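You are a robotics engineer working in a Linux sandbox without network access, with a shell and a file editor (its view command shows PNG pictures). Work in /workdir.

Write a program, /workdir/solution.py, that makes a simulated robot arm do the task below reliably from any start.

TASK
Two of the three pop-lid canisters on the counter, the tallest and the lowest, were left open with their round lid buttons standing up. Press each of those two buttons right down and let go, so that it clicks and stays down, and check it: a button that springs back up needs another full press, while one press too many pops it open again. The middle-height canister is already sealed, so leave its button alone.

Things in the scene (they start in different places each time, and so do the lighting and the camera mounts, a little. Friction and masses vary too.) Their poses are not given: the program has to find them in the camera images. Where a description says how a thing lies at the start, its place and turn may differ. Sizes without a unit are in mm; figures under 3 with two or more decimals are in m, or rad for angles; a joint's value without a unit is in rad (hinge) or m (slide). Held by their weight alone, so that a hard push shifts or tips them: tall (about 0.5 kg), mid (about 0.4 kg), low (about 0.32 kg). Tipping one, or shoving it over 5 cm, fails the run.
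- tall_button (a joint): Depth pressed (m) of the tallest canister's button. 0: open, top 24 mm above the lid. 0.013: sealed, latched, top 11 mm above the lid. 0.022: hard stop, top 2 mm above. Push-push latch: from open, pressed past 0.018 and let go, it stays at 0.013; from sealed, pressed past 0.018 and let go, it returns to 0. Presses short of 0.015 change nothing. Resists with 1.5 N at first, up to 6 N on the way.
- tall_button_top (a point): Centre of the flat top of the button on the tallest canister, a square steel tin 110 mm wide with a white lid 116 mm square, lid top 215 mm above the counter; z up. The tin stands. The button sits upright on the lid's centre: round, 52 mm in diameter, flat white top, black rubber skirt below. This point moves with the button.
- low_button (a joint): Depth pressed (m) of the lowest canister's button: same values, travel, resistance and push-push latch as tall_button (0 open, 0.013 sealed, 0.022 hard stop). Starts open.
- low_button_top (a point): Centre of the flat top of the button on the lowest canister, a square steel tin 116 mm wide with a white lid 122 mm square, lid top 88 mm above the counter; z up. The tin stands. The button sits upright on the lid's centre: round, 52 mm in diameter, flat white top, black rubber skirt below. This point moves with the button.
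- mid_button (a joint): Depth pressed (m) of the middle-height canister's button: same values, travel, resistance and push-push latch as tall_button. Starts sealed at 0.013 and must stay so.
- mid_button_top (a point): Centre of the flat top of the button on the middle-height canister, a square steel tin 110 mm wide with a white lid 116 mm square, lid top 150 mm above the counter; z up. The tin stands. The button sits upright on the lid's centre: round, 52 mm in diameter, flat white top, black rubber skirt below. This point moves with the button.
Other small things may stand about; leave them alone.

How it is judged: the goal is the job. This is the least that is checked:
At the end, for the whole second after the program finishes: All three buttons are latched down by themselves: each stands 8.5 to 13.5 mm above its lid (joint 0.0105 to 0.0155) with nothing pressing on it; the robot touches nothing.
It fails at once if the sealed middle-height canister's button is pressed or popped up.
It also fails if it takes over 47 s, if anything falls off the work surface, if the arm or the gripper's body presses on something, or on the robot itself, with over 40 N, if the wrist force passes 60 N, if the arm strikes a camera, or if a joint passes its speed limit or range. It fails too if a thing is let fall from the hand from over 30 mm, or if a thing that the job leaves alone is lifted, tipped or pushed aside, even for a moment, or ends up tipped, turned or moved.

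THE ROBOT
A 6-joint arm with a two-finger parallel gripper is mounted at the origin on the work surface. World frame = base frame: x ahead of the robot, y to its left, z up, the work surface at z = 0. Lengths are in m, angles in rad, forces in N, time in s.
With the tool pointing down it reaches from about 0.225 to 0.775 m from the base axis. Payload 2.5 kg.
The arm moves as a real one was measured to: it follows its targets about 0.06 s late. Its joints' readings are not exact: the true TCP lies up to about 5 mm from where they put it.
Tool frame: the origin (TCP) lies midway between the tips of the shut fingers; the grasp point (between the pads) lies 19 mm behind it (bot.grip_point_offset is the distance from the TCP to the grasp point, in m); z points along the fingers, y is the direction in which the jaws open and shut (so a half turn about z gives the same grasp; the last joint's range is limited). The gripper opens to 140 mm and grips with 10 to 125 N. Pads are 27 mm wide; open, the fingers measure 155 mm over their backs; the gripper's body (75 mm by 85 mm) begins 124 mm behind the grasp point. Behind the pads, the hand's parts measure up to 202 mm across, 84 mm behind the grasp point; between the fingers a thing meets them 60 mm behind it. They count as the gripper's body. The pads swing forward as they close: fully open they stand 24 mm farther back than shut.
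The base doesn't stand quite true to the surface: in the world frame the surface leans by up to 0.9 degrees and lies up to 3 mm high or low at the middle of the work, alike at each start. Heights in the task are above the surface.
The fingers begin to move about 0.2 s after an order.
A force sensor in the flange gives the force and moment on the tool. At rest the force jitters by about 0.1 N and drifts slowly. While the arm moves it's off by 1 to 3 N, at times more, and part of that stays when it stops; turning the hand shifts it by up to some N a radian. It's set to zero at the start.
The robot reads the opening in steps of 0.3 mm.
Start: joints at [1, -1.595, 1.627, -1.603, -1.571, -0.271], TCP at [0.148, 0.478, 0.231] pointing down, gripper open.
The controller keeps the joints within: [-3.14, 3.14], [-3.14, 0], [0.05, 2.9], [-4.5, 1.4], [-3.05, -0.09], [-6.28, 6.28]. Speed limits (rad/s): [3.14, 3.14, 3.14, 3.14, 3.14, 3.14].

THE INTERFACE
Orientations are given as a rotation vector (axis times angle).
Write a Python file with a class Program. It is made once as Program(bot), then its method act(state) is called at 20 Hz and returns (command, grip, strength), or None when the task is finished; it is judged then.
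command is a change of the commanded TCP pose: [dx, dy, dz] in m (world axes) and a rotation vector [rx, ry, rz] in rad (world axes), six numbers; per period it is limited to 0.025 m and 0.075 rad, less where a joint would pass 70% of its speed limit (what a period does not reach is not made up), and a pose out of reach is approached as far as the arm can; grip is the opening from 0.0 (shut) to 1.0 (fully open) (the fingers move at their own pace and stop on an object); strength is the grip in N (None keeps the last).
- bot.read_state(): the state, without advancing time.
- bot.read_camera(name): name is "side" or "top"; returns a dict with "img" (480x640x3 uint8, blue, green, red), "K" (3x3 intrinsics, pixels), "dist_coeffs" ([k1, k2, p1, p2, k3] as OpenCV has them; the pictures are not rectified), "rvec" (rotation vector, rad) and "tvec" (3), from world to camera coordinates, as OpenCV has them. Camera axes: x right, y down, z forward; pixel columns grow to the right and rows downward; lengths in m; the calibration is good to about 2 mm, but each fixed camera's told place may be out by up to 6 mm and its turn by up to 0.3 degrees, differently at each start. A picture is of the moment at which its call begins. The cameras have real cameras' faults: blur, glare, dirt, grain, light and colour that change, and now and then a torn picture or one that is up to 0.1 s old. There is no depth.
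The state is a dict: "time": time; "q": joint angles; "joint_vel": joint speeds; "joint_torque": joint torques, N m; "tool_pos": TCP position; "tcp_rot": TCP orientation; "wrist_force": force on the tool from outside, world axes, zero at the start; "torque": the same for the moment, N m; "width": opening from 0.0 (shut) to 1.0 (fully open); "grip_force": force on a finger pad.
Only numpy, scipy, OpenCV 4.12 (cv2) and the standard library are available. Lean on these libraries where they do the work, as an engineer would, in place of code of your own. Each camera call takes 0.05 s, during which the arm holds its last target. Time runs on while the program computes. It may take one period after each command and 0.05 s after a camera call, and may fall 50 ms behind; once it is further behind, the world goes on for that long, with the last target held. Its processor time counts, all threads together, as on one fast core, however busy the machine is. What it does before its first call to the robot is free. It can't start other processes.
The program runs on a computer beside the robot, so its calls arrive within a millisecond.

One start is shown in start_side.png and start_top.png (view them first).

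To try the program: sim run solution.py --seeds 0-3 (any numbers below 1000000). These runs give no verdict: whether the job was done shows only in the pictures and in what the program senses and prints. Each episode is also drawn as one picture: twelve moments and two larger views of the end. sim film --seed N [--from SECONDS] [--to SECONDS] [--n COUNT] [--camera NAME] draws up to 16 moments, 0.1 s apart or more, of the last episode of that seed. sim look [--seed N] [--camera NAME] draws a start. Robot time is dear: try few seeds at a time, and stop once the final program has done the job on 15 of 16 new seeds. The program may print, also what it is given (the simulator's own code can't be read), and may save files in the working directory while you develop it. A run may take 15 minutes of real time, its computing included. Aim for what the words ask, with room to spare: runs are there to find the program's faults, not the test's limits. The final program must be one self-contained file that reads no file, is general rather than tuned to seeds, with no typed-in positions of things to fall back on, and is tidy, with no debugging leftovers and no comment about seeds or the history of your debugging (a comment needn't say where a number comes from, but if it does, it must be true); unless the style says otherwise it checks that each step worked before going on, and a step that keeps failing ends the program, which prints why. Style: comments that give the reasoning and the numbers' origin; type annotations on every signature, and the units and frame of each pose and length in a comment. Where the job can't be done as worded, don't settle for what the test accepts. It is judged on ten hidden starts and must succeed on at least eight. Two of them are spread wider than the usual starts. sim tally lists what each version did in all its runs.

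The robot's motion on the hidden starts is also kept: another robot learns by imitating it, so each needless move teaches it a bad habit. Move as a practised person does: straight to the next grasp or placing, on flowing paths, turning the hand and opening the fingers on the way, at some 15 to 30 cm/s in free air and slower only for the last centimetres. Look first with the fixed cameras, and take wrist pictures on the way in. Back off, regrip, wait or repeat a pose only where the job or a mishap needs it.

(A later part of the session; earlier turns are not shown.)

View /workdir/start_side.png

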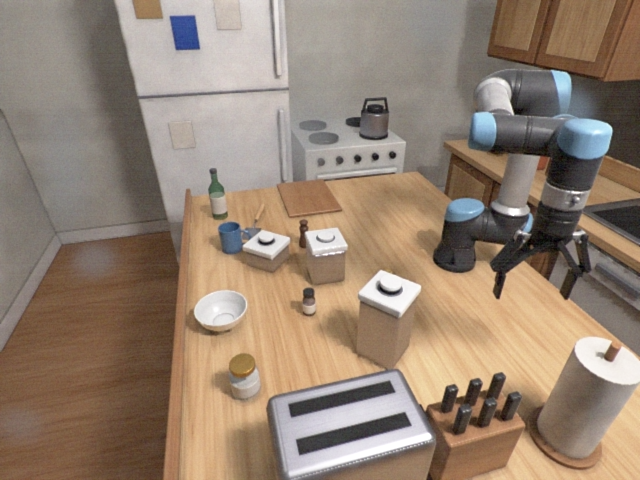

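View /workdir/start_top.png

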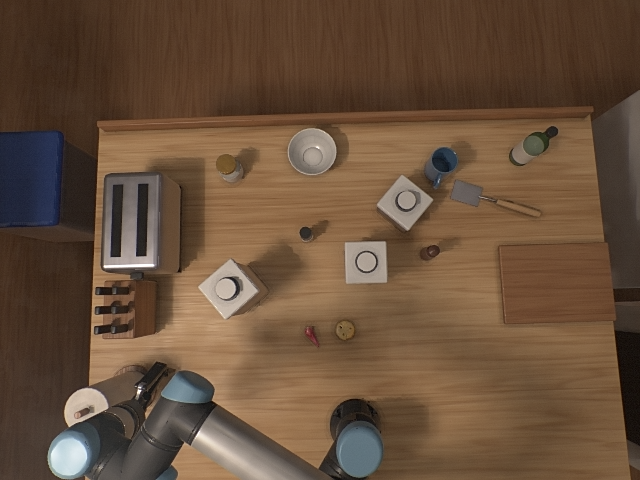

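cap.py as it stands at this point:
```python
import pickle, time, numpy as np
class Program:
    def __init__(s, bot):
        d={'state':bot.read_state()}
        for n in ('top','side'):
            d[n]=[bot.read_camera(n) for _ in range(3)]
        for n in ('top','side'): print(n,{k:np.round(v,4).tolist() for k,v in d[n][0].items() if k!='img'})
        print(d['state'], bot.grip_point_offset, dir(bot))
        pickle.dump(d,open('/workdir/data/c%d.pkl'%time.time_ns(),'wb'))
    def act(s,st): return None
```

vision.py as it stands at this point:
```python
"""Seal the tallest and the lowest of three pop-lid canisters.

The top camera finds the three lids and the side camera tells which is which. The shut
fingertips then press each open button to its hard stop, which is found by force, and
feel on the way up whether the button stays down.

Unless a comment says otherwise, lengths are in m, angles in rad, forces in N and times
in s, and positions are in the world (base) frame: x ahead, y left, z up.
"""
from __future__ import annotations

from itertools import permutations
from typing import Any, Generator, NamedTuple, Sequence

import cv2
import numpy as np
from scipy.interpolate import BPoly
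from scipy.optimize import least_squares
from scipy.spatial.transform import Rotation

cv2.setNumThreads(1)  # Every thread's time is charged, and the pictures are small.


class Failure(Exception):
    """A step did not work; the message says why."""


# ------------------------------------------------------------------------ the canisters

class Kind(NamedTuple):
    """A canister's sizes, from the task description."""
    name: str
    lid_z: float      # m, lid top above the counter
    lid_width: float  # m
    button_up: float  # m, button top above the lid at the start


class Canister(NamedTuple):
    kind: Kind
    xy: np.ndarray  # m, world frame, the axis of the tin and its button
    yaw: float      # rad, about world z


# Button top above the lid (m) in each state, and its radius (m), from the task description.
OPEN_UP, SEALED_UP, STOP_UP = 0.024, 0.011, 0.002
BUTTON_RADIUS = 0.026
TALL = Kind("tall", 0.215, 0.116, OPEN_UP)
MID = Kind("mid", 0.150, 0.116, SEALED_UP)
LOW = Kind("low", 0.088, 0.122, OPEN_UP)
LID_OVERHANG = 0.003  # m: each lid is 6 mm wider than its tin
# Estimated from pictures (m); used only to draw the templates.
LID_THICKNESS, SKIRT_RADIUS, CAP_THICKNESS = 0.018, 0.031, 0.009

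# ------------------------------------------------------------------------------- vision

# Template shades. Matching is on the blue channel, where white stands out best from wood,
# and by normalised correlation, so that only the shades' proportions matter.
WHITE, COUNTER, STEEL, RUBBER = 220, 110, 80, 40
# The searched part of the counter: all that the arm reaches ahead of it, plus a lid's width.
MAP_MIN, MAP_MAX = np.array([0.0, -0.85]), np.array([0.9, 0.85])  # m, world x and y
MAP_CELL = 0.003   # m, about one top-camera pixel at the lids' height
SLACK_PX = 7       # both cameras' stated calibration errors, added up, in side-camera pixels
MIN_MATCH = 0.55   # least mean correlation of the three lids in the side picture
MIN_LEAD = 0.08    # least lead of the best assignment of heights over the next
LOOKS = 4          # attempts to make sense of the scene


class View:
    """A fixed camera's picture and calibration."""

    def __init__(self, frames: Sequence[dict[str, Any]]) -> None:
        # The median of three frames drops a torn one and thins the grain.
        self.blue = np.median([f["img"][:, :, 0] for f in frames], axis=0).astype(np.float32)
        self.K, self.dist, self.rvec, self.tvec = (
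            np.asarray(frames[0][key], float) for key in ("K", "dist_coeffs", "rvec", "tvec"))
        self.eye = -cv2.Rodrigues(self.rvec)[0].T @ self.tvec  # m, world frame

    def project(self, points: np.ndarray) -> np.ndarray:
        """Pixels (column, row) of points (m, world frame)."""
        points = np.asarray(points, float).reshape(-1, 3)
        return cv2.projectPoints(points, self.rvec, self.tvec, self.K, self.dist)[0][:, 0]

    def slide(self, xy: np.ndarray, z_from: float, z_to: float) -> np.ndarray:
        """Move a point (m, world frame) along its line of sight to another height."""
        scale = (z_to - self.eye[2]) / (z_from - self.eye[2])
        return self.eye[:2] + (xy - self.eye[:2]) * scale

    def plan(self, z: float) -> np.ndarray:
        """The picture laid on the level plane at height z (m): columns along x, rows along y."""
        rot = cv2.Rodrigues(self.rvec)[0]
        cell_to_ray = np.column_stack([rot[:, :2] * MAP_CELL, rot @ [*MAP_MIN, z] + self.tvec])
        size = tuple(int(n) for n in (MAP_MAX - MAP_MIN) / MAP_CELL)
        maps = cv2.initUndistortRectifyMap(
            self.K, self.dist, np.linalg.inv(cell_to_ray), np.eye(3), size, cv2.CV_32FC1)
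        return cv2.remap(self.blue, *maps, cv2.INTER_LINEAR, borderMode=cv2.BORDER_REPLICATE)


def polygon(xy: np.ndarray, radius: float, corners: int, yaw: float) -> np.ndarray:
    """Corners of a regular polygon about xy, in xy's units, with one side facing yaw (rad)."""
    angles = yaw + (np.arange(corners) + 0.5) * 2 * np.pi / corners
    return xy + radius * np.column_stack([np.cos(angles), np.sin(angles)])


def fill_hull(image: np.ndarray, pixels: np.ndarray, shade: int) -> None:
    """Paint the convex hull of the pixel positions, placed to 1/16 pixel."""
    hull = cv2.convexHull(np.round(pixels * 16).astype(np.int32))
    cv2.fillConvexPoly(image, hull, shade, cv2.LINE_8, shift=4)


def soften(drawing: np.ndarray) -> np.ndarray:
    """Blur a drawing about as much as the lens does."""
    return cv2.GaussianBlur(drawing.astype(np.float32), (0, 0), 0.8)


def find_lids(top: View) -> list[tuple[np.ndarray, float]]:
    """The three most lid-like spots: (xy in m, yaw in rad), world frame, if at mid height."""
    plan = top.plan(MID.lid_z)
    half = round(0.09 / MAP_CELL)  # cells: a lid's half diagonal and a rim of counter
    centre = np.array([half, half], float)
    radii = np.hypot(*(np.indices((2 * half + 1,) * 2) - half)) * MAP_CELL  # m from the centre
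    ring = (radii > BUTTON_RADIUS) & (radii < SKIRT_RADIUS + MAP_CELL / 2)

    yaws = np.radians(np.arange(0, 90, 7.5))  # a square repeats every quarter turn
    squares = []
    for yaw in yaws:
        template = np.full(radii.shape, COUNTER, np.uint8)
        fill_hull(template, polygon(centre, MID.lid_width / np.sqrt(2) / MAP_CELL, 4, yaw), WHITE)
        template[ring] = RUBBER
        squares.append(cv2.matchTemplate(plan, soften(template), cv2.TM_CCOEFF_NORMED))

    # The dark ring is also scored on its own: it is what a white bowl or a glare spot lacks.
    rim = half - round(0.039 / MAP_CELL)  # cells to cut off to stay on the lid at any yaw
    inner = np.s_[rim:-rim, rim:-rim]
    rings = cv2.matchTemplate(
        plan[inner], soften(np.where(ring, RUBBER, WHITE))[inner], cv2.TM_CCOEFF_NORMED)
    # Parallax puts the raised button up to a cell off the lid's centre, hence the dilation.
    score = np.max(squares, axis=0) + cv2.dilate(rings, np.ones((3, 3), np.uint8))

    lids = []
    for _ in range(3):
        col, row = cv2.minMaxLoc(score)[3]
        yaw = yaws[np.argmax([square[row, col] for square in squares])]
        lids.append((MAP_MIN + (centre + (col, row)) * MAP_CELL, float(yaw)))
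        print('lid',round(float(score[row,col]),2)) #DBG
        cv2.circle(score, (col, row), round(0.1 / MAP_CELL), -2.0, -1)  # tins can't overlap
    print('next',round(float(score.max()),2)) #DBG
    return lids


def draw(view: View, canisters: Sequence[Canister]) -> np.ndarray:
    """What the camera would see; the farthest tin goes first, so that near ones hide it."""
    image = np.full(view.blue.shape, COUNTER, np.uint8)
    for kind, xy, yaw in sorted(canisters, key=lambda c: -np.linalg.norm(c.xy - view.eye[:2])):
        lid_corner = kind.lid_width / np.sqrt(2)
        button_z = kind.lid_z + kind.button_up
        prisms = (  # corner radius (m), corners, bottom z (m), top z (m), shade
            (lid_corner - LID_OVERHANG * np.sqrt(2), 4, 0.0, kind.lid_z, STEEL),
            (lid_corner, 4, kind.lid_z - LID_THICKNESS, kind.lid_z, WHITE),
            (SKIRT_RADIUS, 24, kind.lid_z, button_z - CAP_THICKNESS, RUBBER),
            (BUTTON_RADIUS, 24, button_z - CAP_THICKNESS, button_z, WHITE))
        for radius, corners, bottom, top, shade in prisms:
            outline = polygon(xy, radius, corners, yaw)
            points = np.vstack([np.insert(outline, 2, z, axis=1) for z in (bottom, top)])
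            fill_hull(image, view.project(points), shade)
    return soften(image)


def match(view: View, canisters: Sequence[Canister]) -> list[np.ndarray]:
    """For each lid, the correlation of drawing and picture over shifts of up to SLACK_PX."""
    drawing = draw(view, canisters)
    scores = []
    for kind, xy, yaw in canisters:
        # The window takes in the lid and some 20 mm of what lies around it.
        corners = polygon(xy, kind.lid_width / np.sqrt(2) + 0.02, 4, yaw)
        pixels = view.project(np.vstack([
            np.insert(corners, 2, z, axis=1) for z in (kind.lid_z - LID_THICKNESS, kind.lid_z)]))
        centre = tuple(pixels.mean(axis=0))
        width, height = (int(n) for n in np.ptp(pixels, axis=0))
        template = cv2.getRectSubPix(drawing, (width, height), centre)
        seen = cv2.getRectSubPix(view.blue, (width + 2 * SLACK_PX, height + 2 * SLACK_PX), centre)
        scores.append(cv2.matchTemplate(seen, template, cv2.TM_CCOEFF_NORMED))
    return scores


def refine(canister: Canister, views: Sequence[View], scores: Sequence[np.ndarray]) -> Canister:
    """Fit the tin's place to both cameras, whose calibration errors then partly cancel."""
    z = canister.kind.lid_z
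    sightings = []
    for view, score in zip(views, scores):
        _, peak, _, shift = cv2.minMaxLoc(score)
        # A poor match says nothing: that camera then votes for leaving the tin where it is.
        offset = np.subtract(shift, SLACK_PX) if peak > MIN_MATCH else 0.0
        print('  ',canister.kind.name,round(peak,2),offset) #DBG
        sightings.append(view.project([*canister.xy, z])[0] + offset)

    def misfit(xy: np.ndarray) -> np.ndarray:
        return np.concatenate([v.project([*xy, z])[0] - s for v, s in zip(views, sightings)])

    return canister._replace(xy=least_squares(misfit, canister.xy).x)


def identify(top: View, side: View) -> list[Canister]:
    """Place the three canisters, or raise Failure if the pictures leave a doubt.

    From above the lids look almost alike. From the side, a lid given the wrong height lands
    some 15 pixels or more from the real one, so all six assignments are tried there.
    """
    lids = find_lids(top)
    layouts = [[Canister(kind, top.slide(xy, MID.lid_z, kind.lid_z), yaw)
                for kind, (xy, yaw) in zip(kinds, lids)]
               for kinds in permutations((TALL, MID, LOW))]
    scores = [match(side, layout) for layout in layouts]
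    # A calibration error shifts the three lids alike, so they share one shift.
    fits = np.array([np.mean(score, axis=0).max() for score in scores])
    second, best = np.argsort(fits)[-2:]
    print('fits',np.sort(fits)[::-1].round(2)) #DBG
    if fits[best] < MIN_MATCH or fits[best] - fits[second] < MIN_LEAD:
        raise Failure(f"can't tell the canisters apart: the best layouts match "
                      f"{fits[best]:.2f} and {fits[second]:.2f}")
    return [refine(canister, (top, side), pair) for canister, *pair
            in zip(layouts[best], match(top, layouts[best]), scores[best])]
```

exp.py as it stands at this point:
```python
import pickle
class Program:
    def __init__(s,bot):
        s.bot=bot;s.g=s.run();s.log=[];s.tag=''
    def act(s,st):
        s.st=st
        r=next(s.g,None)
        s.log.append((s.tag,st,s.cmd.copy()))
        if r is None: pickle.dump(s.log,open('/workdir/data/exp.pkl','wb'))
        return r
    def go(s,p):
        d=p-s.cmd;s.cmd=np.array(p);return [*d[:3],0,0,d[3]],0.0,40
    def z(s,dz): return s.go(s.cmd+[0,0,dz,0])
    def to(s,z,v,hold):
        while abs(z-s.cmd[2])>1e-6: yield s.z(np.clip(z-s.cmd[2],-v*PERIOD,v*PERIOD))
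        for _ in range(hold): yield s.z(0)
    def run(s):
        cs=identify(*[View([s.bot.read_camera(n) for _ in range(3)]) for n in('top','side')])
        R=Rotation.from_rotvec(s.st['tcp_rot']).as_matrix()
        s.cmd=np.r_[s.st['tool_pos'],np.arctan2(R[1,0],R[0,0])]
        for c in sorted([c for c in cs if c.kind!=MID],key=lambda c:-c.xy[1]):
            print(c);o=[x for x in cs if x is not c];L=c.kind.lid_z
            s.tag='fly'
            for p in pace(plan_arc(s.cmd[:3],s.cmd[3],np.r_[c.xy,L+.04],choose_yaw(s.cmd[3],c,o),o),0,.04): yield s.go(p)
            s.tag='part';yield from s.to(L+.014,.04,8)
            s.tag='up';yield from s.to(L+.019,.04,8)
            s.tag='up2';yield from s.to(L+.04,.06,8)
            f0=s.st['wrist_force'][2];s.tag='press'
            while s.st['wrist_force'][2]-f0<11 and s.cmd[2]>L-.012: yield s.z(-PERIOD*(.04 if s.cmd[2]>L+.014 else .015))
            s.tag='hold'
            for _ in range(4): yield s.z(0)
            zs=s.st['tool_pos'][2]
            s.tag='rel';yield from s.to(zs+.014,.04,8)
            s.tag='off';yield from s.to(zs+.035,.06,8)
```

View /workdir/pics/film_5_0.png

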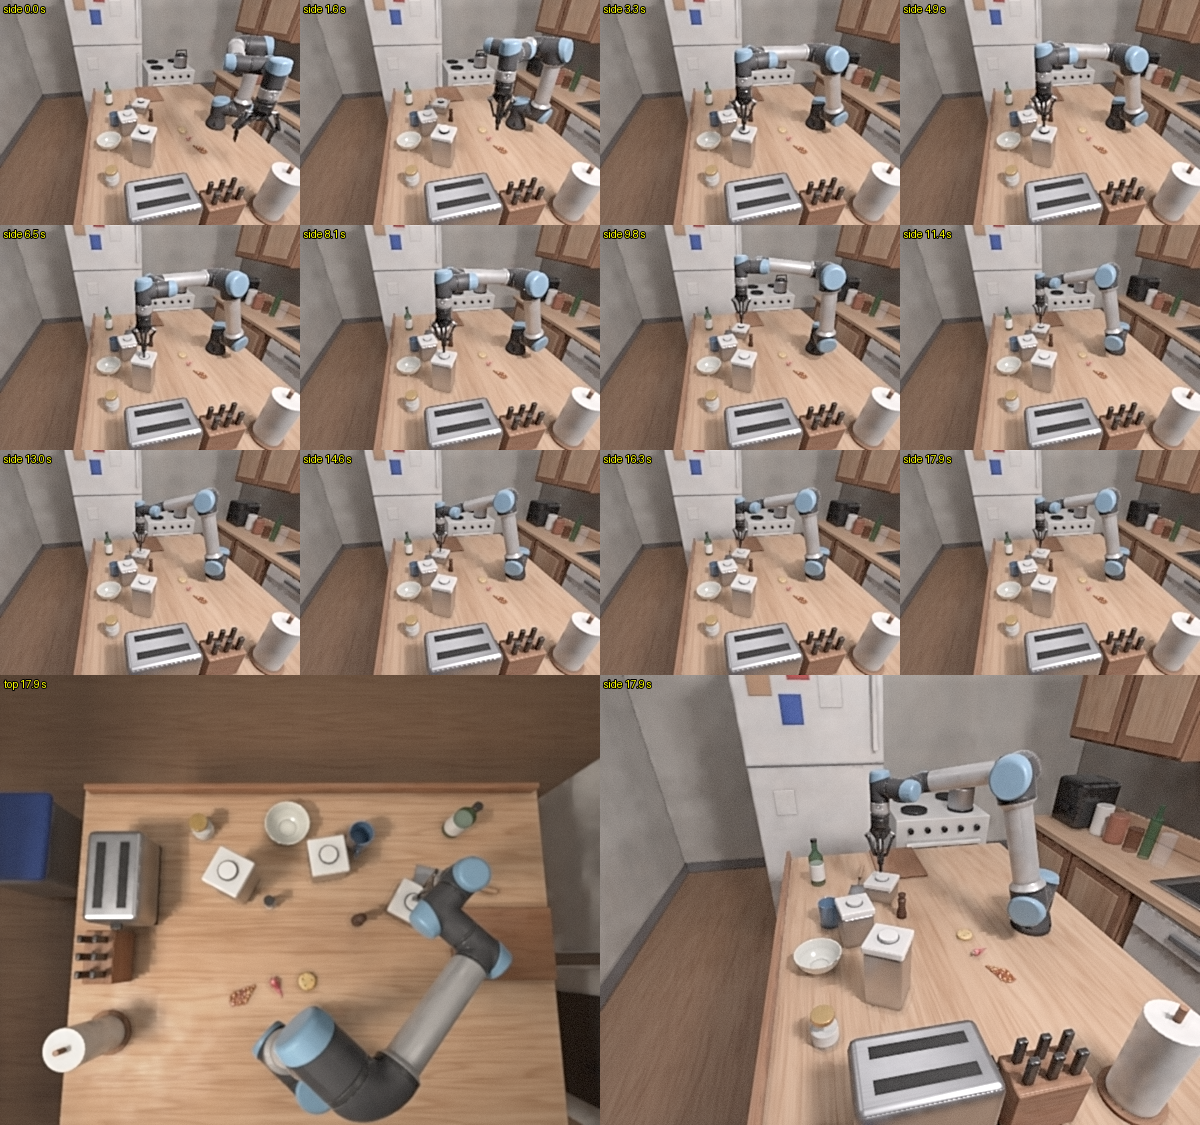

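```bash
cd /workdir; sed -i 's/= 0.018, 0.031, 0.009/= 0.018, 0.029, 0.008/; s/radii < SKIRT_RADIUS + MAP_CELL \/ 2/radii < SKIRT_RADIUS + MAP_CELL/; s/import permutations/import permutations, product/' vision.py
cat > motion.py <<'E'


# -------------------------------------------------------------------------------- paths
# A pose is [x, y, z, yaw]: the TCP in m and the heading of the tool's x axis in rad, both
# in the world frame. The tool points straight down throughout.

PERIOD = 0.05         # s between commands
CRUISE_SPEED = 0.28   # m/s in free air
TURN_SPEED = 1.2      # rad/s, within the command limit of 0.075 rad a period
ACCELERATION = 0.7    # m/s^2, along the path and across it: cruising within 0.4 s
CLEARANCE = 0.03      # m from the tins: about twice the camera's and arm's errors together
CLUTTER_Z = 0.20      # m: arcs aim at least this high, over the mugs and mills among the tins
# The shut hand as upright boxes about the tool axis: half thickness (tool x), half width
# (tool y) and height of the underside above the TCP, all in m. They follow the robot
# description generously; the upper box has the width of the open hand.
HAND = ((0.015, 0.030, 0.0), (0.040, 0.101, 0.060))


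def hand_gap(poses: np.ndarray, canisters: Sequence[Canister]) -> float:
    """The least gap (m) between the tins and the hand at any of the poses (rows)."""
    cos, sin = np.cos(poses[:, 3]), np.sin(poses[:, 3])
    gaps = []
    for kind, xy, _ in canisters:
        dx, dy = (xy - poses[:, :2]).T
        along_x, along_y = np.abs(dx * cos + dy * sin), np.abs(dy * cos - dx * sin)  # tool frame
        radius = kind.lid_width / np.sqrt(2)  # m: a tin counts as the cylinder around it
        for half_x, half_y, height in HAND:
            beside = np.hypot((along_x - half_x).clip(0), (along_y - half_y).clip(0)) - radius
            above = poses[:, 2] + height - (kind.lid_z + kind.button_up)
            gaps.append(np.maximum(beside, above))
    return float(np.min(gaps, initial=np.inf))


def choose_yaw(yaw: float, target: Canister, canisters: Sequence[Canister]) -> float:
    """The hand yaw (rad, world) nearest to the present one that clears the target's neighbours."""
    neighbours = [c for c in canisters if c is not target]
    yaws = yaw + np.radians(sorted(range(-90, 91, 10), key=abs))
    gaps = [hand_gap(np.array([[*target.xy, target.kind.lid_z, y]]), neighbours) for y in yaws]
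    return float(yaws[np.argmax(np.minimum(gaps, CLEARANCE))])


def plan_arc(start: np.ndarray, goal: np.ndarray, canisters: Sequence[Canister]) -> np.ndarray:
    """Closely spaced poses along the lowest smooth arc between two poses that clears the tins."""
    lifts = np.arange(0.03, 0.32, 0.02)  # m, tried at each end
    levels = [np.unique(np.maximum(end[2] + lifts, CLUTTER_Z)) for end in (start, goal)]
    weights = BPoly(np.eye(6)[:, None, :], [0, 1])(np.linspace(0, 1, 200))  # quintic Bezier
    for rise_z, fall_z in sorted(product(*levels), key=sum):
        # Doubling the two raised control points makes the ends vertical and the top flat.
        rise, fall = [*start[:2], rise_z, start[3]], [*goal[:2], fall_z, goal[3]]
        arc = weights @ np.array([start, rise, rise, fall, fall, goal])
        # Over the buttons at its ends the hand is meant to come close.
        from_ends = [np.linalg.norm(arc[:, :2] - end[:2], axis=1) for end in (start, goal)]
        if hand_gap(arc[np.min(from_ends, axis=0) > BUTTON_RADIUS], canisters) >= CLEARANCE:
            return arc
    raise Failure("found no clear path over the canisters")


def pace(path: np.ndarray, end_speed: float) -> np.ndarray:
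    """One pose a period along a path of poses, from rest to the end speed (m/s)."""
    steps = np.diff(path, axis=0)
    lengths = np.linalg.norm(steps[:, :3], axis=1)  # m
    headings = steps[:, :3] / lengths[:, None]
    bends = np.linalg.norm(np.diff(headings, axis=0), axis=1) / lengths[1:] + 1e-9  # 1/m
    turns = np.abs(steps[1:, 3]) / lengths[1:] + 1e-9  # rad/m
    limits = np.minimum(np.sqrt(ACCELERATION / bends), TURN_SPEED / turns).clip(0, CRUISE_SPEED)
    limits = np.r_[0.0, limits, end_speed]  # m/s
    # No point may be faster than speeding up from, or braking for, any other allows.
    along = np.r_[0.0, np.cumsum(lengths)]
    apart = np.abs(along[:, None] - along)
    speeds = np.sqrt(np.min(limits ** 2 + 2 * ACCELERATION * apart, axis=1))
    times = np.r_[0.0, np.cumsum(2 * lengths / (speeds[:-1] + speeds[1:]))]
    ticks = np.linspace(0, times[-1], int(np.ceil(times[-1] / PERIOD)) + 1)[1:]
    return np.column_stack([np.interp(ticks, times, column) for column in path.T])


# ----------------------------------------------------------------------------- pressing

# A height may be out by the arm's 5 mm, the counter's 3 mm and 5 mm for its lean.
HEIGHT_ERROR = 0.013                       # m
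HOVER_UP = OPEN_UP + HEIGHT_ERROR          # m above the lid, where a stroke begins
STROKE_SPEED = 0.04   # m/s against the button's spring, down and up
CREEP_SPEED = 0.015   # m/s near the stop, where the force was measured to grow by 10 N a mm
STOP_FORCE = 9.0      # N: the button's 6 N at most, plus 3 N of sensor error
BUMP_FORCE = 20.0     # N in free air: far beyond the sensor's errors, so a collision
# The latch is checked 4 mm above a sealed button, where an open one is still 9 mm down.
CHECK_RISE = SEALED_UP - STOP_UP + 0.004   # m above the hard stop
LATCH_DROP = 2.5      # N
PRESSES = 3           # odd, so that a button ends sealed even if its checks mislead
OFF_COURSE = 0.005    # m sideways at the end of an arc; the arm's lag explains about 1 mm
ARCS = 3              # attempts to get over a button
GRIP_FORCE = 40.0     # N, to hold the shut fingers together as one tip

Command = tuple[list[float], float, float]  # pose change (m, rad; world axes), opening, grip (N)
Steps = Generator[Command, None, None]


class Program:
    """The job is written as generators that yield one command a period."""

    def __init__(self, bot: Any) -> None:
        self.bot = bot
        self.state = bot.read_state()
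        self.pose = self.measured_pose()  # the commanded pose (m, rad; world frame)
        self.steps = self.job()

    def act(self, state: dict[str, Any]) -> Command | None:
        self.state = state
        try:
            return next(self.steps, None)
        except Failure as failure:
            print(f"Stopped: {failure}.")
            return None

    def job(self) -> Steps:
        canisters = self.look()
        canisters.sort(key=lambda c: np.linalg.norm(c.xy - self.pose[:2]))  # nearest first
        for index, canister in enumerate(canisters):
            if canister.kind is not MID:
                yield from self.fly_to(canister, canisters)
                yield from self.seal(canister.kind)
                sealed = canister.kind._replace(button_up=SEALED_UP)
                canisters[index] = canister._replace(kind=sealed)
        yield from self.lift_to(self.pose[2] + CLEARANCE)
        print("Both open canisters are sealed.")

    def look(self) -> list[Canister]:
        """Find the canisters from the start pose, in which the arm is out of the way."""
        for _ in range(LOOKS):
            top, side = (View([self.bot.read_camera(name) for _ in range(3)])
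                         for name in ("top", "side"))
            try:
                return identify(top, side)
            except Failure as failure:
                print(f"Unclear pictures: {failure}.")
        raise Failure(f"did not find the three canisters in {LOOKS} looks")

    def fly_to(self, target: Canister, canisters: Sequence[Canister]) -> Steps:
        """Arc over to a button, arriving at stroke speed so that the press flows on from it."""
        yaw = choose_yaw(self.pose[3], target, canisters)
        goal = np.array([*target.xy, target.kind.lid_z + HOVER_UP, yaw])  # m, rad; world frame
        for _ in range(ARCS):
            for pose in pace(plan_arc(self.pose, goal, canisters), STROKE_SPEED):
                yield self.command(pose)
                if np.linalg.norm(self.state["wrist_force"]) > BUMP_FORCE:
                    yield self.command(self.measured_pose())  # stop leaning on it
                    raise Failure(f"bumped something on the way to the {target.kind.name} button")
            if np.linalg.norm(self.state["tool_pos"][:2] - target.xy) < OFF_COURSE:
                return
            # The controller drops what it can't do in a period, so start afresh from where
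            # the arm comes to rest.
            yield from self.hold(4)
            self.pose = self.measured_pose()
        raise Failure(f"can't reach the {target.kind.name} button")

    def seal(self, kind: Kind) -> Steps:
        """Press the button under the hand, and again only if it springs back up."""
        for _ in range(PRESSES):
            stop_z, spring_force = yield from self.press(kind)
            # The fingers let the button up slowly. If it has latched it stays behind and its
            # spring's force is gone; if it has not, it follows them and keeps pushing.
            check_force = yield from self.release(stop_z)
            if spring_force - check_force > LATCH_DROP:
                print(f"The {kind.name} button stays down.")
                return
            print(f"The {kind.name} button did not latch.")
            yield from self.lift_to(kind.lid_z + HOVER_UP)  # let it go right up
        raise Failure(f"the {kind.name} button did not stay down after {PRESSES} presses")

    def press(self, kind: Kind) -> Generator[Command, None, tuple[float, float]]:
        """Push down to the hard stop.

        Returns the TCP's height there (m, world z) and the upward force read just before it (N).
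        """
        expected_z = kind.lid_z + STOP_UP  # m, world frame
        heights, forces = [], []
        while self.pose[2] > expected_z - HEIGHT_ERROR - 0.003:  # the arm itself gives 2 to 3 mm
            heights.append(self.state["tool_pos"][2])
            forces.append(self.state["wrist_force"][2])
            # The first readings, still in free air, give the sensor's present zero.
            hard = np.array(forces[-2:]) - np.median(forces[:5]) > STOP_FORCE
            if hard.all():  # twice running, so neither a click nor a glitch
                if heights[-1] > expected_z + HEIGHT_ERROR:
                    break
                # Sealed or open, the button bears on the fingers over the last 9 mm.
                last = np.array(heights) - heights[-1] < SEALED_UP - STOP_UP
                return heights[-1], float(np.median(np.array(forces)[last][:-2]))
            speed = STROKE_SPEED if self.pose[2] > expected_z + HEIGHT_ERROR else CREEP_SPEED
            yield self.command_z(self.pose[2] - (0.0 if hard[-1] else speed * PERIOD))
        yield from self.lift_to(self.pose[2] + HOVER_UP + HEIGHT_ERROR)
        raise Failure(f"the {kind.name} button's hard stop is not at the height it should be")

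    def release(self, stop_z: float) -> Generator[Command, None, float]:
        """Ease up from the stop (m, world z) to the check height; return the upward force (N)."""
        check_z = stop_z + CHECK_RISE
        while self.pose[2] < check_z:
            yield self.command_z(min(check_z, self.pose[2] + STROKE_SPEED * PERIOD))
        yield from self.hold(1)  # for the arm's lag: the sensor is quiet only at rest
        forces = []
        for command in self.hold(3):
            yield command
            forces.append(self.state["wrist_force"][2])
        return float(np.median(forces))

    def lift_to(self, z: float) -> Steps:
        """Rise straight to a height (m, world z) and come to rest."""
        top = np.array([*self.pose[:2], z, self.pose[3]])
        for pose in pace(np.linspace(self.pose, top, 50), 0.0):
            yield self.command(pose)

    def hold(self, periods: int) -> Steps:
        for _ in range(periods):
            yield self.command(self.pose)

    def measured_pose(self) -> np.ndarray:
        """The pose by the joints' readings (m, rad; world frame)."""
        x_axis = Rotation.from_rotvec(self.state["tcp_rot"]).apply([1.0, 0.0, 0.0])
        return np.array([*self.state["tool_pos"], np.arctan2(x_axis[1], x_axis[0])])

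    def command_z(self, z: float) -> Command:
        """The command that takes the hand straight up or down to a height (m, world z)."""
        return self.command(np.array([*self.pose[:2], z, self.pose[3]]))

    def command(self, pose: np.ndarray) -> Command:
        """The command that takes the hand to a pose (m, rad; world frame), fingers shut."""
        dx, dy, dz, turn = pose - self.pose
        self.pose = pose
        return [dx, dy, dz, 0.0, 0.0, turn], 0.0, GRIP_FORCE
E
cat > dbg.py <<'E'

import pickle,time as _t
_P=Program
class _Bot:
    def __init__(s,b): s.b=b;s.d={'top':[],'side':[]}
    def read_state(s): return s.b.read_state()
    def read_camera(s,n):
        f=s.b.read_camera(n);s.d[n].append(f);return f
class Program(_P):
    def __init__(s,bot): super().__init__(_Bot(bot));s.log=[]
    def act(s,st):
        r=super().act(st);s.log.append(('',st,s.pose.copy()))
        if r is None:
            d=s.bot.d;d['log']=s.log
            for n in('top','side'): d['end'+n]=[s.bot.b.read_camera(n) for _ in range(3)]
            f='/workdir/data/c%d.pkl'%_t.time_ns();print(f);pickle.dump(d,open(f,'wb'))
        return r
    def press(s,k):
        i=len(s.log);r=yield from super().press(k);s.sf=r[1]
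        print(k.name,s.pose.round(3),'stop err %.1f free %.2f spring %.2f'%((r[0]-k.lid_z-.002)*1e3,np.median([l[1]['wrist_force'][2] for l in s.log[i:i+5]]),r[1]),end=' ');return r
    def release(s,z):
        r=yield from super().release(z);print('check %.2f DROP %.2f'%(r,s.sf-r));return r
    def seal(s,k):
        if EXTRA:
            z,_=yield from s.press(k);yield from s.release(z);yield from s.lift_to(k.lid_z+HOVER_UP)
        yield from super().seal(k)
E
cat > mk.sh <<'E'
cat vision.py motion.py | grep -v '#DBG' > solution.py
(grep -v "print('  '" vision.py; cat motion.py dbg.py; echo "EXTRA=$1") > dev.py
E
sh mk.sh 1; sim run dev.py --seeds 4-7
```

```text
seed 4: ran (20.0 s)
  peaks (forces smoothed over 0.04 s; joint_speed as a share of its limit): {'wrist_N': 25.56, 'joint_speed': 0.24}
  printed:
    lid 1.72
    lid 1.58
    lid 1.41
    next 0.68
    fits [0.8  0.41 0.34 0.22 0.2  0.14]
    low [0.43  0.027 0.089 1.271] stop err 0.8 free -0.45 spring 3.71 check -0.07 DROP 3.78
    low [0.43  0.027 0.09  1.271] stop err 1.0 free 0.00 spring 3.74 check 2.03 DROP 1.71
    The low button did not latch.
    low [0.43  0.027 0.09  1.271] stop err 1.0 free 0.15 spring 3.31 check 0.01 DROP 3.29
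    The low button stays down.
    tall [ 0.498 -0.248  0.22   1.271] stop err 4.5 free 0.42 spring 4.00 check -0.37 DROP 4.37
    tall [ 0.498 -0.248  0.22   1.271] stop err 4.5 free 0.58 spring 3.53 check 2.22 DROP 1.30
    The tall button did not latch.
    tall [ 0.498 -0.248  0.22   1.271] stop err 4.5 free -0.53 spring 3.85 check -0.09 DROP 3.94
    The tall button stays down.
    Both open canisters are sealed.
    /workdir/data/c1799188741578796450.pkl
seed 5: ran (20.7 s)
  peaks (forces smoothed over 0.04 s; joint_speed as a share of its limit): {'wrist_N': 19.64, 'joint_speed': 0.19}
  printed:
    lid 1.8
    lid 1.62
    lid 1.44
    next 0.75
    fits [0.83 0.39 0.32 0.28 0.16 0.11]
    tall [0.5   0.297 0.214 1.271] stop err -1.4 free 0.77 spring 3.45 check 0.80 DROP 2.65
    tall [0.5   0.297 0.214 1.271] stop err -1.4 free 0.87 spring 3.40 check 1.55 DROP 1.84
    The tall button did not latch.
    tall [0.5   0.297 0.214 1.271] stop err -1.4 free -0.05 spring 4.09 check 0.03 DROP 4.05
    The tall button stays down.
    low [4.360e-01 1.000e-03 9.000e-02 1.271e+00] stop err 1.3 free -0.01 spring 3.56 check -0.42 DROP 3.98
    low [4.360e-01 1.000e-03 9.000e-02 1.271e+00] stop err 1.3 free 0.84 spring 3.36 check 1.68 DROP 1.69
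    The low button did not latch.
    low [4.360e-01 1.000e-03 9.000e-02 1.271e+00] stop err 1.3 free 1.20 spring 3.09 check -0.12 DROP 3.21
    The low button stays down.
    Both open canisters are sealed.
    /workdir/data/c1799188742101054449.pkl
seed 6: ran (17.95 s)
  peaks (forces smoothed over 0.04 s; joint_speed as a share of its limit): {'wrist_N': 22.92, 'joint_speed': 0.21}
  printed:
    lid 1.72
    lid 1.61
    lid 1.43
    next 0.7
    fits [ 0.76  0.32  0.21  0.15  0.09 -0.01]
    tall [0.388 0.281 0.214 1.271] stop err -1.7 free -0.44 spring 3.78 check -0.02 DROP 3.80
    tall [0.388 0.281 0.214 1.271] stop err -1.7 free 0.72 spring 3.31 check 1.85 DROP 1.46
    The tall button did not latch.
    tall [0.388 0.281 0.214 1.271] stop err -1.7 free 1.16 spring 4.15 check -0.39 DROP 4.54
    The tall button stays down.
    low [0.52  0.067 0.089 1.271] stop err 0.8 free 0.49 spring 4.29 check -0.46 DROP 4.75
    low [0.52  0.067 0.089 1.271] stop err 0.8 free 0.77 spring 3.99 check 1.44 DROP 2.55
    The low button stays down.
    Both open canisters are sealed.
    /workdir/data/c1799188738498721814.pkl
seed 7: ran (20.55 s)
  peaks (forces smoothed over 0.04 s; joint_speed as a share of its limit): {'wrist_N': 13.36, 'joint_speed': 0.19}
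  printed:
    lid 1.76
    lid 1.44
    lid 1.4
    next 0.74
    fits [0.88 0.43 0.29 0.24 0.14 0.05]
    tall [0.506 0.263 0.215 1.271] stop err -1.0 free 0.41 spring 3.59 check -0.39 DROP 3.98
    tall [0.506 0.263 0.215 1.271] stop err -1.0 free 0.67 spring 3.75 check 2.24 DROP 1.51
    The tall button did not latch.
    tall [0.506 0.263 0.215 1.271] stop err -1.0 free 0.80 spring 3.48 check 0.33 DROP 3.15
    The tall button stays down.
    low [ 0.637 -0.242  0.094  1.271] stop err 5.2 free -0.26 spring 3.98 check -0.60 DROP 4.57
    low [ 0.637 -0.242  0.094  1.271] stop err 5.2 free 0.07 spring 3.67 check 1.62 DROP 2.05
    The low button did not latch.
    low [ 0.637 -0.242  0.094  1.271] stop err 5.2 free 0.09 spring 3.62 check 0.18 DROP 3.43
    The low button stays down.
    Both open canisters are sealed.
    /workdir/data/c1799188741284971528.pkl
seed 4 drawn, picture: /workdir/pics/film_9_4.png
seed 5 drawn, picture: /workdir/pics/film_9_5.png
seed 6 drawn, picture: /workdir/pics/film_9_6.png
seed 7 drawn, picture: /workdir/pics/film_9_7.png
4 run
```

```bash
cd /workdir; cat > tr.py <<'E'
import pickle,glob,numpy as np
np.set_printoptions(suppress=True,linewidth=250,formatter={'float':lambda x:'%5.1f'%x})
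A={0:[],1:[]}
for f in sorted(glob.glob('data/c*.pkl'))[4:8]:
    L=pickle.load(open(f,'rb'))['log'];F=np.array([l[1]['wrist_force'][2] for l in L]);Z=np.array([l[1]['tool_pos'][2] for l in L]);C=np.array([l[2][2] for l in L])
    T=np.array([l[1]['joint_torque'] for l in L])
    idx=[i for i in range(1,len(L)) if F[i]>8 and C[i]>C[i-1] and C[i-1]<=C[i-2]]
    for n,i in enumerate(idx):
        A[int(n%3==1)].append(F[i-6:i+19]);z=(Z[i-6:i+19]-Z[i])*1e3
        if n==0: zz=z
print(zz)
for k in A:
    print(k);a=np.array([x for x in A[k] if len(x)==25]);print(a);print('',a.mean(0));print('',a.std(0))
E
python3 tr.py
```

```text
[  3.5   2.8   2.0   1.3   0.6   0.1   0.0   0.2   1.1   2.7   4.7   6.6   8.6  10.5  12.2  13.0  13.1  13.0  13.0  13.1  13.8  15.7  19.1  23.9  28.9]
0
[[  3.6   3.8   4.0   4.1   3.6  13.8  18.6  10.0   1.9   2.0   0.5   1.7   0.1  -0.1   1.1   0.3  -0.0   0.0  -0.0  -0.2  -0.7  -1.6  -1.7  -0.5   1.0]
 [  4.2   4.6   4.7   3.9   4.9  14.2  19.5  11.1   2.5   2.0   2.4   2.0   1.5   0.0   0.0  -0.3  -0.8  -0.4  -0.4  -0.8  -1.3  -1.7  -1.3   0.4  -0.0]
 [  4.9   4.4   4.2   3.7   6.7  19.5  23.6  14.8   2.2   2.1   0.5   2.0   1.0  -0.8   0.2   0.0  -0.3  -0.7  -0.5  -1.0  -1.4  -1.3  -1.7  -0.6   1.5]
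 [  3.7   3.1   3.2   2.8   3.7  11.0  14.7   7.4   1.5   2.3   2.0   2.1   0.7   0.3   0.9  -0.1  -0.5  -0.4  -0.0  -0.5  -1.1  -0.2  -1.2   1.4  -0.2]
 [  3.1   3.2   3.8   3.8   3.6   9.8  14.4   7.1   1.3   2.2   1.4   1.8   1.8   0.7   1.0   0.5   0.3   0.5   0.3  -0.3  -0.6  -1.2  -0.2   0.3   0.1]
 [  4.3   4.2   4.0   4.7   4.7  11.5  14.8   8.3   1.8   1.9   2.8   1.7   0.4  -1.2  -0.2  -0.3  -0.7  -0.6  -0.6  -0.7  -1.1  -1.7  -0.7  -1.8   0.2]
 [  3.8   3.7   3.4   3.9   3.6  10.4  14.2   7.9   3.1   3.3   1.4   1.9   1.5   0.1   0.7   0.7   0.5   0.2   0.1  -0.2  -1.3  -1.1  -1.2  -0.9   0.8]
 [  3.4   4.1   4.0   3.8   7.6  21.3  27.6  17.7   1.8   1.4   1.4   1.8   1.2   0.8   1.1   0.8  -0.3  -0.0  -0.1  -0.8  -1.6  -1.6  -1.4  -0.2   0.9]
 [  3.3   4.3   4.4   3.4   4.3   9.3  19.4  10.4   2.3   2.0   2.7   2.0   2.0  -0.2   1.3   0.0   0.1  -0.0  -0.6   0.0  -1.2  -0.8  -1.5  -0.8  -2.0]
 [  4.2   4.6   4.3   3.9   4.0  13.8  17.9  10.6   2.7   2.1   1.9   2.5   1.6   0.5   1.3   0.4   0.1  -0.5  -0.4  -0.4  -1.0  -1.5  -1.3  -0.4   0.7]
 [  4.1   3.8   4.1   4.5   3.9  13.8  18.2  10.4   1.8   2.5   1.9   2.4   1.5  -0.4   0.6   0.3   0.0  -0.5  -0.1  -0.8  -0.0  -0.9  -0.8  -1.2  -1.2]
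 [  2.8   3.8   3.7   3.8   3.8  14.8  18.4  10.7   3.1   2.9   1.5   2.1   1.7   0.4   1.5   1.3   1.0   0.6   0.8   0.5  -0.7  -0.6  -0.7  -1.9  -0.1]
 [  3.9   3.7   4.2   4.4   5.3  15.7  19.2  11.7   3.5   1.8   1.7   1.8   0.9   0.8   1.5   0.3  -0.2   0.0   0.2  -0.4  -1.3  -1.1  -0.2   0.1   0.8]
 [  3.6   3.5   3.6   3.3   3.2  14.4  21.3  12.0   1.9   2.1   1.7   1.7   1.5   0.0   0.8  -0.4  -0.3  -0.4  -0.5  -0.9  -0.8   0.3  -1.8   0.3   1.3]
 [  2.3   3.1   2.9   2.9   3.7  14.6  21.7  12.0   2.5   3.3   1.1   1.7   1.8   0.3   0.6  -0.0  -0.5  -0.1   0.1  -0.4  -1.3  -1.0  -1.1  -0.4  -0.0]]
 [  3.7   3.9   3.9   3.8   4.4  13.9  18.9  10.8   2.3   2.3   1.7   1.9   1.3   0.1   0.8   0.2  -0.1  -0.1  -0.1  -0.5  -1.0  -1.1  -1.1  -0.4   0.3]
 [  0.6   0.5   0.5   0.5   1.2   3.2   3.6   2.7   0.6   0.5   0.6   0.2   0.5   0.5   0.5   0.4   0.5   0.4   0.4   0.4   0.4   0.5   0.5   0.8   0.9]
1
[[  2.9   3.8   4.2   4.2   4.3  14.6  19.5  11.0   2.0   2.2   1.5   1.6   1.2   0.5   1.8   2.0   1.7   1.8   2.0   1.5   0.8   0.3  -0.4   0.1   0.4]
 [  4.0   3.7   3.9   4.1   9.0  20.2  24.7  16.3   2.2   1.9   2.4   1.4   0.7   2.1   2.4   1.8   1.4   1.5   1.2   0.8   0.2   0.2  -0.1  -0.1   0.1]
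 [  3.9   4.5   4.5   4.4   4.8  12.5  15.9   9.0   4.0   2.5   1.9   2.0   1.8   1.3   2.7   2.3   2.2   2.2   2.4   1.8   1.1   0.9  -1.2  -1.1   0.0]
 [  3.3   3.7   4.5   4.1   4.1  11.8  14.5   7.9   2.8   2.7   2.6   2.3   2.5   1.9   2.6   1.7   1.8   1.6   1.1   1.2   0.5   0.0  -1.1   0.2   1.1]
 [  3.5   4.0   4.4   4.2   3.5  10.1  18.8   9.6   2.5   3.2   2.0   2.1   1.7   1.4   2.1   2.0   2.0   2.1   1.4  -0.1  -0.7   0.1   0.6   0.9   0.7]
 [  3.8   3.2   3.4   3.5   3.5  14.0  18.1  10.7   1.8   1.5   2.2   2.0   2.7   1.0   2.2   2.7   2.2   2.2   2.6   1.9   1.5   0.2  -2.3  -0.1  -0.1]
 [  3.2   3.5   3.4   3.5   3.9  15.3  18.1  10.8   3.3   2.8   2.0   0.5   0.6   0.5   1.6   1.5   1.4   1.6   1.7   1.4  -0.0  -0.4  -0.8  -0.4   0.7]
 [  2.6   2.9   3.3   3.7   3.5  15.1  21.5  11.8   2.2   1.6   1.8   1.2   1.1   1.7   1.9   2.3   1.9   1.6   1.7   1.3   0.6  -0.8  -0.6   0.4  -0.3]]
 [  3.4   3.6   4.0   4.0   4.6  14.2  18.9  10.9   2.6   2.3   2.1   1.6   1.5   1.3   2.2   2.0   1.9   1.8   1.8   1.2   0.5   0.1  -0.7  -0.0   0.3]
 [  0.5   0.5   0.5   0.3   1.7   2.8   2.9   2.3   0.7   0.6   0.3   0.6   0.7   0.6   0.4   0.4   0.3   0.3   0.5   0.6   0.6   0.5   0.8   0.6   0.4]
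```

```bash
cd /workdir; cat > tr2.py <<'E'
import pickle,glob,numpy as np
np.set_printoptions(suppress=True,linewidth=250,formatter={'float':lambda x:'%5.2f'%x})
for N in (10,20,30,40):
 for a,b in((8,12),(9,13),(8,13),(8,11)):
  A={0:[],1:[]};D={0:[],1:[]};zs=[]
  for f in sorted(glob.glob('data/c*.pkl'))[4:8]:
    L=pickle.load(open(f,'rb'))['log'];F=np.array([l[1]['wrist_force'][2] for l in L]);Z=np.array([l[1]['tool_pos'][2] for l in L]);C=np.array([l[2][2] for l in L])
    idx=[i for i in range(1,len(L)) if F[i]>8 and C[i]>C[i-1] and C[i-1]<=C[i-2]]
    for n,i in enumerate(idx):
        j=i
        while Z[j]<Z[i]+.04 and Z[j-1]>Z[j]-1e-4:j-=1
        if n%3==0: z0=F[max(0,j-N):j].mean();zs.append(z0)
        A[int(n%3==1)].append(F[i+a:i+b].mean()-z0)
        h=Z[j:i]-Z[i];D[int(n%3!=1)].append(F[j:i][(h>.0115)&(h<.019)].mean()-z0)
  print(N,a,b,[np.array([np.mean(v),np.std(v),min(v),max(v)]) for v in A.values()])
 print('down',[np.array([np.mean(v),np.std(v),min(v),max(v)]) for v in D.values()],np.array(zs))
E
python3 tr2.py
```

```text
10 8 12 [array([-0.12,  0.48, -0.92,  0.91]), array([ 1.63,  0.54,  0.80,  2.67])]
10 9 13 [array([-0.35,  0.47, -1.02,  0.74]), array([ 1.53,  0.58,  0.83,  2.59])]
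10 8 13 [array([-0.18,  0.47, -0.92,  0.85]), array([ 1.59,  0.55,  0.84,  2.67])]
10 8 11 [array([-0.00,  0.50, -0.91,  0.93]), array([ 1.68,  0.55,  0.79,  2.73])]
down [array([-0.24,  0.49, -1.37,  0.29]), array([ 2.87,  0.27,  2.16,  3.11])] [ 0.56  0.60 -0.32  0.30  0.25  0.21  0.74  0.38]
20 8 12 [array([-0.11,  0.48, -0.91,  0.88]), array([ 1.65,  0.38,  1.29,  2.32])]
20 9 13 [array([-0.35,  0.47, -1.00,  0.71]), array([ 1.55,  0.45,  1.11,  2.36])]
20 8 13 [array([-0.18,  0.47, -0.91,  0.82]), array([ 1.61,  0.41,  1.30,  2.32])]
20 8 11 [array([ 0.00,  0.51, -0.89,  1.03]), array([ 1.70,  0.38,  1.29,  2.38])]
down [array([-0.23,  0.31, -0.83,  0.21]), array([ 2.87,  0.16,  2.47,  3.15])] [ 0.55  0.37  0.03  0.38  0.48  0.07  0.21  0.48]
30 8 12 [array([-0.01,  0.48, -0.85,  0.73]), array([ 1.74,  0.47,  1.16,  2.49])]
30 9 13 [array([-0.24,  0.46, -0.95,  0.56]), array([ 1.64,  0.52,  0.98,  2.50])]
30 8 13 [array([-0.07,  0.47, -0.86,  0.67]), array([ 1.70,  0.49,  1.18,  2.50])]
30 8 11 [array([ 0.11,  0.51, -0.84,  0.86]), array([ 1.79,  0.47,  1.15,  2.55])]
down [array([-0.14,  0.38, -1.01,  0.35]), array([ 2.97,  0.23,  2.52,  3.30])] [ 0.50  0.49 -0.14  0.24  0.09 -0.07  0.38  0.38]
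40 8 12 [array([ 0.09,  0.49, -0.81,  0.87]), array([ 1.85,  0.45,  1.33,  2.60])]
40 9 13 [array([-0.14,  0.46, -0.91,  0.71]), array([ 1.75,  0.52,  1.18,  2.65])]
40 8 13 [array([ 0.03,  0.47, -0.84,  0.82]), array([ 1.81,  0.48,  1.36,  2.60])]
40 8 11 [array([ 0.21,  0.52, -0.76,  1.03]), array([ 1.90,  0.45,  1.32,  2.65])]
down [array([-0.02,  0.34, -0.84,  0.28]), array([ 3.07,  0.21,  2.68,  3.45])] [ 0.35  0.20 -0.24  0.37  0.05 -0.22  0.21  0.25]
```

```bash
cd /workdir; cat > ed.py <<'E'
import re
def sub(s,a,b):
    assert s.count(a)==1,a
    return s.replace(a,b)
m=open('motion.py').read()
m=sub(m,"""LATCH_DROP = 2.5      # N
PRESSES = 3           # odd, so that a button ends sealed even if its checks mislead
""","""# An open button was measured to push there with 1.7 N on rising fingers and 3 N on sinking
# ones, a sealed one with 0 N; the readings scatter by up to 0.5 N.
RISING_FREE = 0.6     # N: only a reading well short of 1.7 N settles it on the way up
SINKING_FREE = 1.4    # N: about halfway
PRESSES = 3           # attempts to seal a button
""")
m=sub(m,"""        self.steps = self.job()
""","""        self.force_zero = 0.0  # N, world z: what the sensor reads in free air
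        self.steps = self.job()
""")
m=sub(m,"""        for _ in range(ARCS):
""","""        readings = []  # N, world z
        for _ in range(ARCS):
""")
m=sub(m,"""                yield self.command(pose)
                if np.linalg""","""                yield self.command(pose)
                readings.append(self.state["wrist_force"][2])
                if np.linalg""")
m=sub(m,"""< OFF_COURSE:
                return
""","""< OFF_COURSE:
                self.force_zero = float(np.mean(readings[-30:]))  # 1.5 s evens out the ripple
                return
""")
a=m.index("    def seal(");b=m.index("    def lift_to(")
m=m[:a]+'''    def seal(self, kind: Kind) -> Steps:
        """Press the button under the hand, and again only if it springs back up."""
        for _ in range(PRESSES):
            stop_z = yield from self.press(kind)
            if (yield from self.stays_down(stop_z)):
                print(f"The {kind.name} button stays down.")
                return
            print(f"The {kind.name} button sprang back up.")
        yield from self.lift_to(self.pose[2] + CLEARANCE)
        raise Failure(f"the {kind.name} button did not stay down after {PRESSES} presses")

    def press(self, kind: Kind) -> Generator[Command, None, float]:
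        """Push down to the hard stop and return the TCP's height there (m, world z)."""
        expected_z = kind.lid_z + STOP_UP  # m, world frame
        was_hard = False
        while self.pose[2] > expected_z - HEIGHT_ERROR - 0.003:  # the arm itself gives 2 to 3 mm
            hard = self.push() > STOP_FORCE
            if hard and was_hard:  # twice running, so neither a click nor a glitch
                stop_z = float(self.state["tool_pos"][2])
                if stop_z > expected_z + HEIGHT_ERROR:
                    break
                return stop_z
            was_hard = hard
            speed = STROKE_SPEED if self.pose[2] > expected_z + HEIGHT_ERROR else CREEP_SPEED
            yield self.command_z(self.pose[2] - (0.0 if hard else speed * PERIOD))
        yield from self.lift_to(self.pose[2] + HOVER_UP + HEIGHT_ERROR)
        raise Failure(f"the {kind.name} button's hard stop is not at the height it should be")

    def stays_down(self, stop_z: float) -> Generator[Command, None, bool]:
        """Let the button up from its hard stop (m, world z) and tell whether it has latched.

        A latched button stays behind; an open one follows the fingers and keeps pushing.
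        """
        check_z = stop_z + CHECK_RISE  # m, world frame
        if (yield from self.feel_at(check_z)) < RISING_FREE:
            return True
        # A needless press would pop it open, so make sure: let go altogether, then feel from
        # above, which is the clearer test and stops short of a sealed button.
        yield from self.lift_to(stop_z + OPEN_UP)
        return (yield from self.feel_at(check_z)) < SINKING_FREE

    def feel_at(self, z: float) -> Generator[Command, None, float]:
        """Ease up or down to a height (m, world z) and return the mean upward push there (N)."""
        periods = int(np.ceil(abs(z - self.pose[2]) / (STROKE_SPEED * PERIOD)))
        pushes = []
        # The last height is kept for three more periods: the arm lags, and the sensor is
        # quiet only at rest.
        for height in [*np.linspace(self.pose[2], z, periods + 1)[1:], z, z, z]:
            yield self.command_z(height)
            pushes.append(self.push())
        return float(np.mean(pushes[-4:]))

'''+m[b:]
m=sub(m,'''    def hold(self, periods: int) -> Steps:
        for _ in range(periods):
            yield self.command(self.pose)
''','''    def push(self) -> float:
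        """The upward force on the fingers (N, world z)."""
        return float(self.state["wrist_force"][2]) - self.force_zero
''')
m=sub(m,"""            yield from self.hold(4)
""","""            for _ in range(4):
                yield self.command(self.pose)
""")
m=sub(m,"""        yaw = choose_yaw(self.pose[3], target, canisters)
        goal = np.array([*target.xy, target.kind.lid_z + HOVER_UP, yaw])  # m, rad; world frame
        readings = []  # N, world z
        for _ in range(ARCS):
""","""        readings = []  # N, world z
        for _ in range(ARCS):
            yaw = choose_yaw(self.pose[3], target, canisters)
            goal = np.array([*target.xy, target.kind.lid_z + HOVER_UP, yaw])  # m, rad; world
""")
open('motion.py','w').write(m)
v=open('vision.py').read()
v=sub(v,'"""The three most lid-like spots: (xy in m, yaw in rad), world frame, if at mid height."""',
 '''"""The three most lid-like spots, and up to two close runners-up.

    Each is (xy in m, yaw in rad) in the world frame, as if the lid were at mid height.
    """''')
v=sub(v,"""    lids = []
    for _ in range(3):
        col, row = cv2.minMaxLoc(score)[3]
""","""    lids, peaks = [], []
    for _ in range(5):
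        _, peak, _, (col, row) = cv2.minMaxLoc(score)
        peaks.append(peak)
""")
v=sub(v,"        print('lid',round(float(score[row,col]),2)) #DBG\n","")
v=sub(v,"""    print('next',round(float(score.max()),2)) #DBG
    return lids
""","""    print('peaks',np.round(peaks,2),end=' ') #DBG
    # A clearly seen lid leads any clutter by 0.5 or so; a closer call goes to the side camera.
    return [lid for lid, peak in zip(lids, peaks) if peak > peaks[2] - 0.2]
""")
v=sub(v,"""MIN_MATCH = 0.55   # least mean correlation of the three lids in the side picture
""","""# In the side picture the right layout correlates at about 0.8 and wrong ones at up to 0.45.
MIN_MATCH = 0.55   # least mean correlation of the three lids
MIN_LID = 0.3      # least correlation of any one lid, so that two can't vouch for a false third
""")
v=sub(v,"""    return [refine(""","""    if min(score.max() for score in scores[best]) < MIN_LID:
        raise Failure("the side camera does not confirm one of the lids")
    return [refine(""")
open('vision.py','w').write(v)
d=open('dbg.py').read()
d=d[:d.index("    def press")]+'''    def press(s,k):
        r=yield from super().press(k)
        print(k.name,s.pose.round(3).tolist(),'stop err %.1f zero %.2f'%((r-k.lid_z-.002)*1e3,s.force_zero),end=' ');return r
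    def feel_at(s,z):
        r=yield from super().feel_at(z);print('feel %.2f'%r,end=' ');return r
    def seal(s,k):
        if EXTRA:
            z=yield from s.press(k);yield from s.feel_at(z+CHECK_RISE);yield from s.lift_to(z+OPEN_UP);yield from s.feel_at(z+CHECK_RISE);print('(extra)')
        yield from super().seal(k)
'''
open('dbg.py','w').write(d)
E
python3 ed.py; sh mk.sh 1
cat > stress.py <<'E'
import pickle,glob,copy,time,collections
from solution import *
import solution as S
rng=np.random.default_rng(0);res=collections.Counter();err=[]
Y,X=np.indices((480,640))
for f in sorted(glob.glob('data/c*.pkl'))[:8]:
    d=pickle.load(open(f,'rb'));ref={c.kind:c for c in identify(View(d['top']),View(d['side']))}
    for k in range(40):
        vs=[]
        for n in('top','side'):
            v=View(d[n]);c=list(ref.values())[rng.integers(3)];p=v.project([*c.xy,c.kind.lid_z])[0]+rng.normal(0,15,2)
            g=np.exp(-((X-p[0])**2+(Y-p[1])**2)/2/rng.uniform(15,50)**2);b=cv2.GaussianBlur(v.blue,(0,0),rng.uniform(.3,1.3))
            if rng.random()<.5: b=b+g*rng.uniform(40,130)
            else: a=g*rng.uniform(.4,.85);b=b*(1-a)+a*rng.uniform(50,160)
            v.blue=np.clip(b*rng.uniform(.6,1.25)+rng.normal(0,4,b.shape),0,255).astype('f4')
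            v.tvec=v.tvec+rng.normal(0,.003,3);vs.append(v)
        try:
            e=max(np.linalg.norm(c.xy-ref[c.kind].xy) for c in identify(*vs));res['ok' if e<.018 else 'WRONG']+=1;err.append(e)
        except Failure as x: res[str(x)]+=1
print(res,np.percentile(err,[50,95,100]))
# planner over tight, wide layouts
out=[]
for k in range(400):
    while 1:
        P=rng.uniform([.3,-.42],[.72,.42],(3,2))
        if min(np.linalg.norm(P[i]-P[i-1]) for i in range(3))>.16 and np.linalg.norm(P,axis=1).max()<.76:break
    pose=np.array([.148,.478,.231,1.271]);cs=[Canister(k,p,0) for k,p in zip((TALL,MID,LOW),P)];cs.sort(key=lambda c:np.linalg.norm(c.xy-pose[:2]))
    for i,c in enumerate(cs):
        if c.kind is MID: continue
        t=time.process_time();y=choose_yaw(pose[3],c,cs);g=np.r_[c.xy,c.kind.lid_z+HOVER_UP,y];p=pace(plan_arc(pose,g,cs),.04);t=time.process_time()-t
        st=np.diff(np.vstack([pose,p]),axis=0);o=[x for x in cs if x is not c]
        out.append([t,len(p)*.05,p[:,2].max(),np.linalg.norm(st[:,:3],axis=1).max(),abs(st[:,3]).max(),abs(y-pose[3]),hand_gap(g[None]-[0,0,HOVER_UP,0],o),np.linalg.norm(p[:,:2],axis=1).min(),np.linalg.norm(p[-3,:2]-c.xy)])
        pose=g-[0,0,.022,0];cs[i]=c._replace(kind=c.kind._replace(button_up=SEALED_UP))
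np.set_printoptions(suppress=True,precision=3);print('cpu dur zmax step dyaw turn gap rmin lag');print(np.percentile(out,[0,50,95,100],axis=0))
E
OPENBLAS_NUM_THREADS=1 python3 stress.py; sim run dev.py --seeds 5-6
```

```text
Counter({'ok': 319, 'WRONG': 1}) [0.00432619 0.00761376 0.01875632]
cpu dur zmax step dyaw turn gap rmin lag
[[ 0.001  1.35   0.248  0.013  0.     0.    -0.004  0.243  0.   ]
 [ 0.002  2.25   0.274  0.014  0.     0.     0.116  0.456  0.   ]
 [ 0.003  3.3    0.294  0.014  0.014  0.349  0.331  0.611  0.001]
 [ 0.004  3.85   0.32   0.014  0.06   1.222  0.6    0.73   0.001]]
seed 5: ran (19.4 s)
  peaks (forces smoothed over 0.04 s; joint_speed as a share of its limit): {'wrist_N': 19.68, 'joint_speed': 0.19}
  printed:
    peaks [1.8  1.62 1.44 0.75 0.7 ] fits [0.83 0.39 0.32 0.28 0.16 0.11]
    tall [0.5, 0.297, 0.214, 1.271] stop err -1.4 zero 0.48 feel 0.58 feel 0.15 (extra)
    tall [0.5, 0.297, 0.214, 1.271] stop err -1.4 zero 0.48 feel 1.92 feel 2.18 The tall button sprang back up.
    tall [0.5, 0.297, 0.214, 1.271] stop err -1.4 zero 0.48 feel -0.28 The tall button stays down.
    low [0.436, 0.001, 0.09, 1.271] stop err 1.2 zero 0.58 feel -0.74 feel -0.67 (extra)
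    low [0.436, 0.001, 0.09, 1.271] stop err 1.3 zero 0.58 feel 1.14 feel 1.95 The low button sprang back up.
    low [0.436, 0.001, 0.09, 1.271] stop err 1.2 zero 0.58 feel -0.57 The low button stays down.
    Both open canisters are sealed.
    /workdir/data/c1799215269515619302.pkl
seed 6: ran (19.1 s)
  peaks (forces smoothed over 0.04 s; joint_speed as a share of its limit): {'wrist_N': 22.82, 'joint_speed': 0.21}
  printed:
    peaks [1.72 1.61 1.43 0.7  0.69] fits [ 0.76  0.32  0.21  0.15  0.09 -0.01]
    tall [0.388, 0.281, 0.214, 1.271] stop err -1.7 zero 0.46 feel -0.28 feel -0.58 (extra)
    tall [0.388, 0.281, 0.214, 1.271] stop err -1.8 zero 0.46 feel 1.23 feel 2.69 The tall button sprang back up.
    tall [0.388, 0.281, 0.214, 1.271] stop err -1.8 zero 0.46 feel 0.16 The tall button stays down.
    low [0.52, 0.067, 0.089, 1.271] stop err 0.8 zero 0.34 feel 0.32 feel -0.93 (extra)
    low [0.52, 0.067, 0.09, 1.271] stop err 0.9 zero 0.34 feel 2.16 feel 2.26 The low button sprang back up.
    low [0.52, 0.067, 0.09, 1.271] stop err 1.0 zero 0.34 feel 0.06 The low button stays down.
    Both open canisters are sealed.
    /workdir/data/c1799215268504164022.pkl
seed 5 drawn, picture: /workdir/pics/film_11_5.png
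seed 6 drawn, picture: /workdir/pics/film_11_6.png
2 run
```

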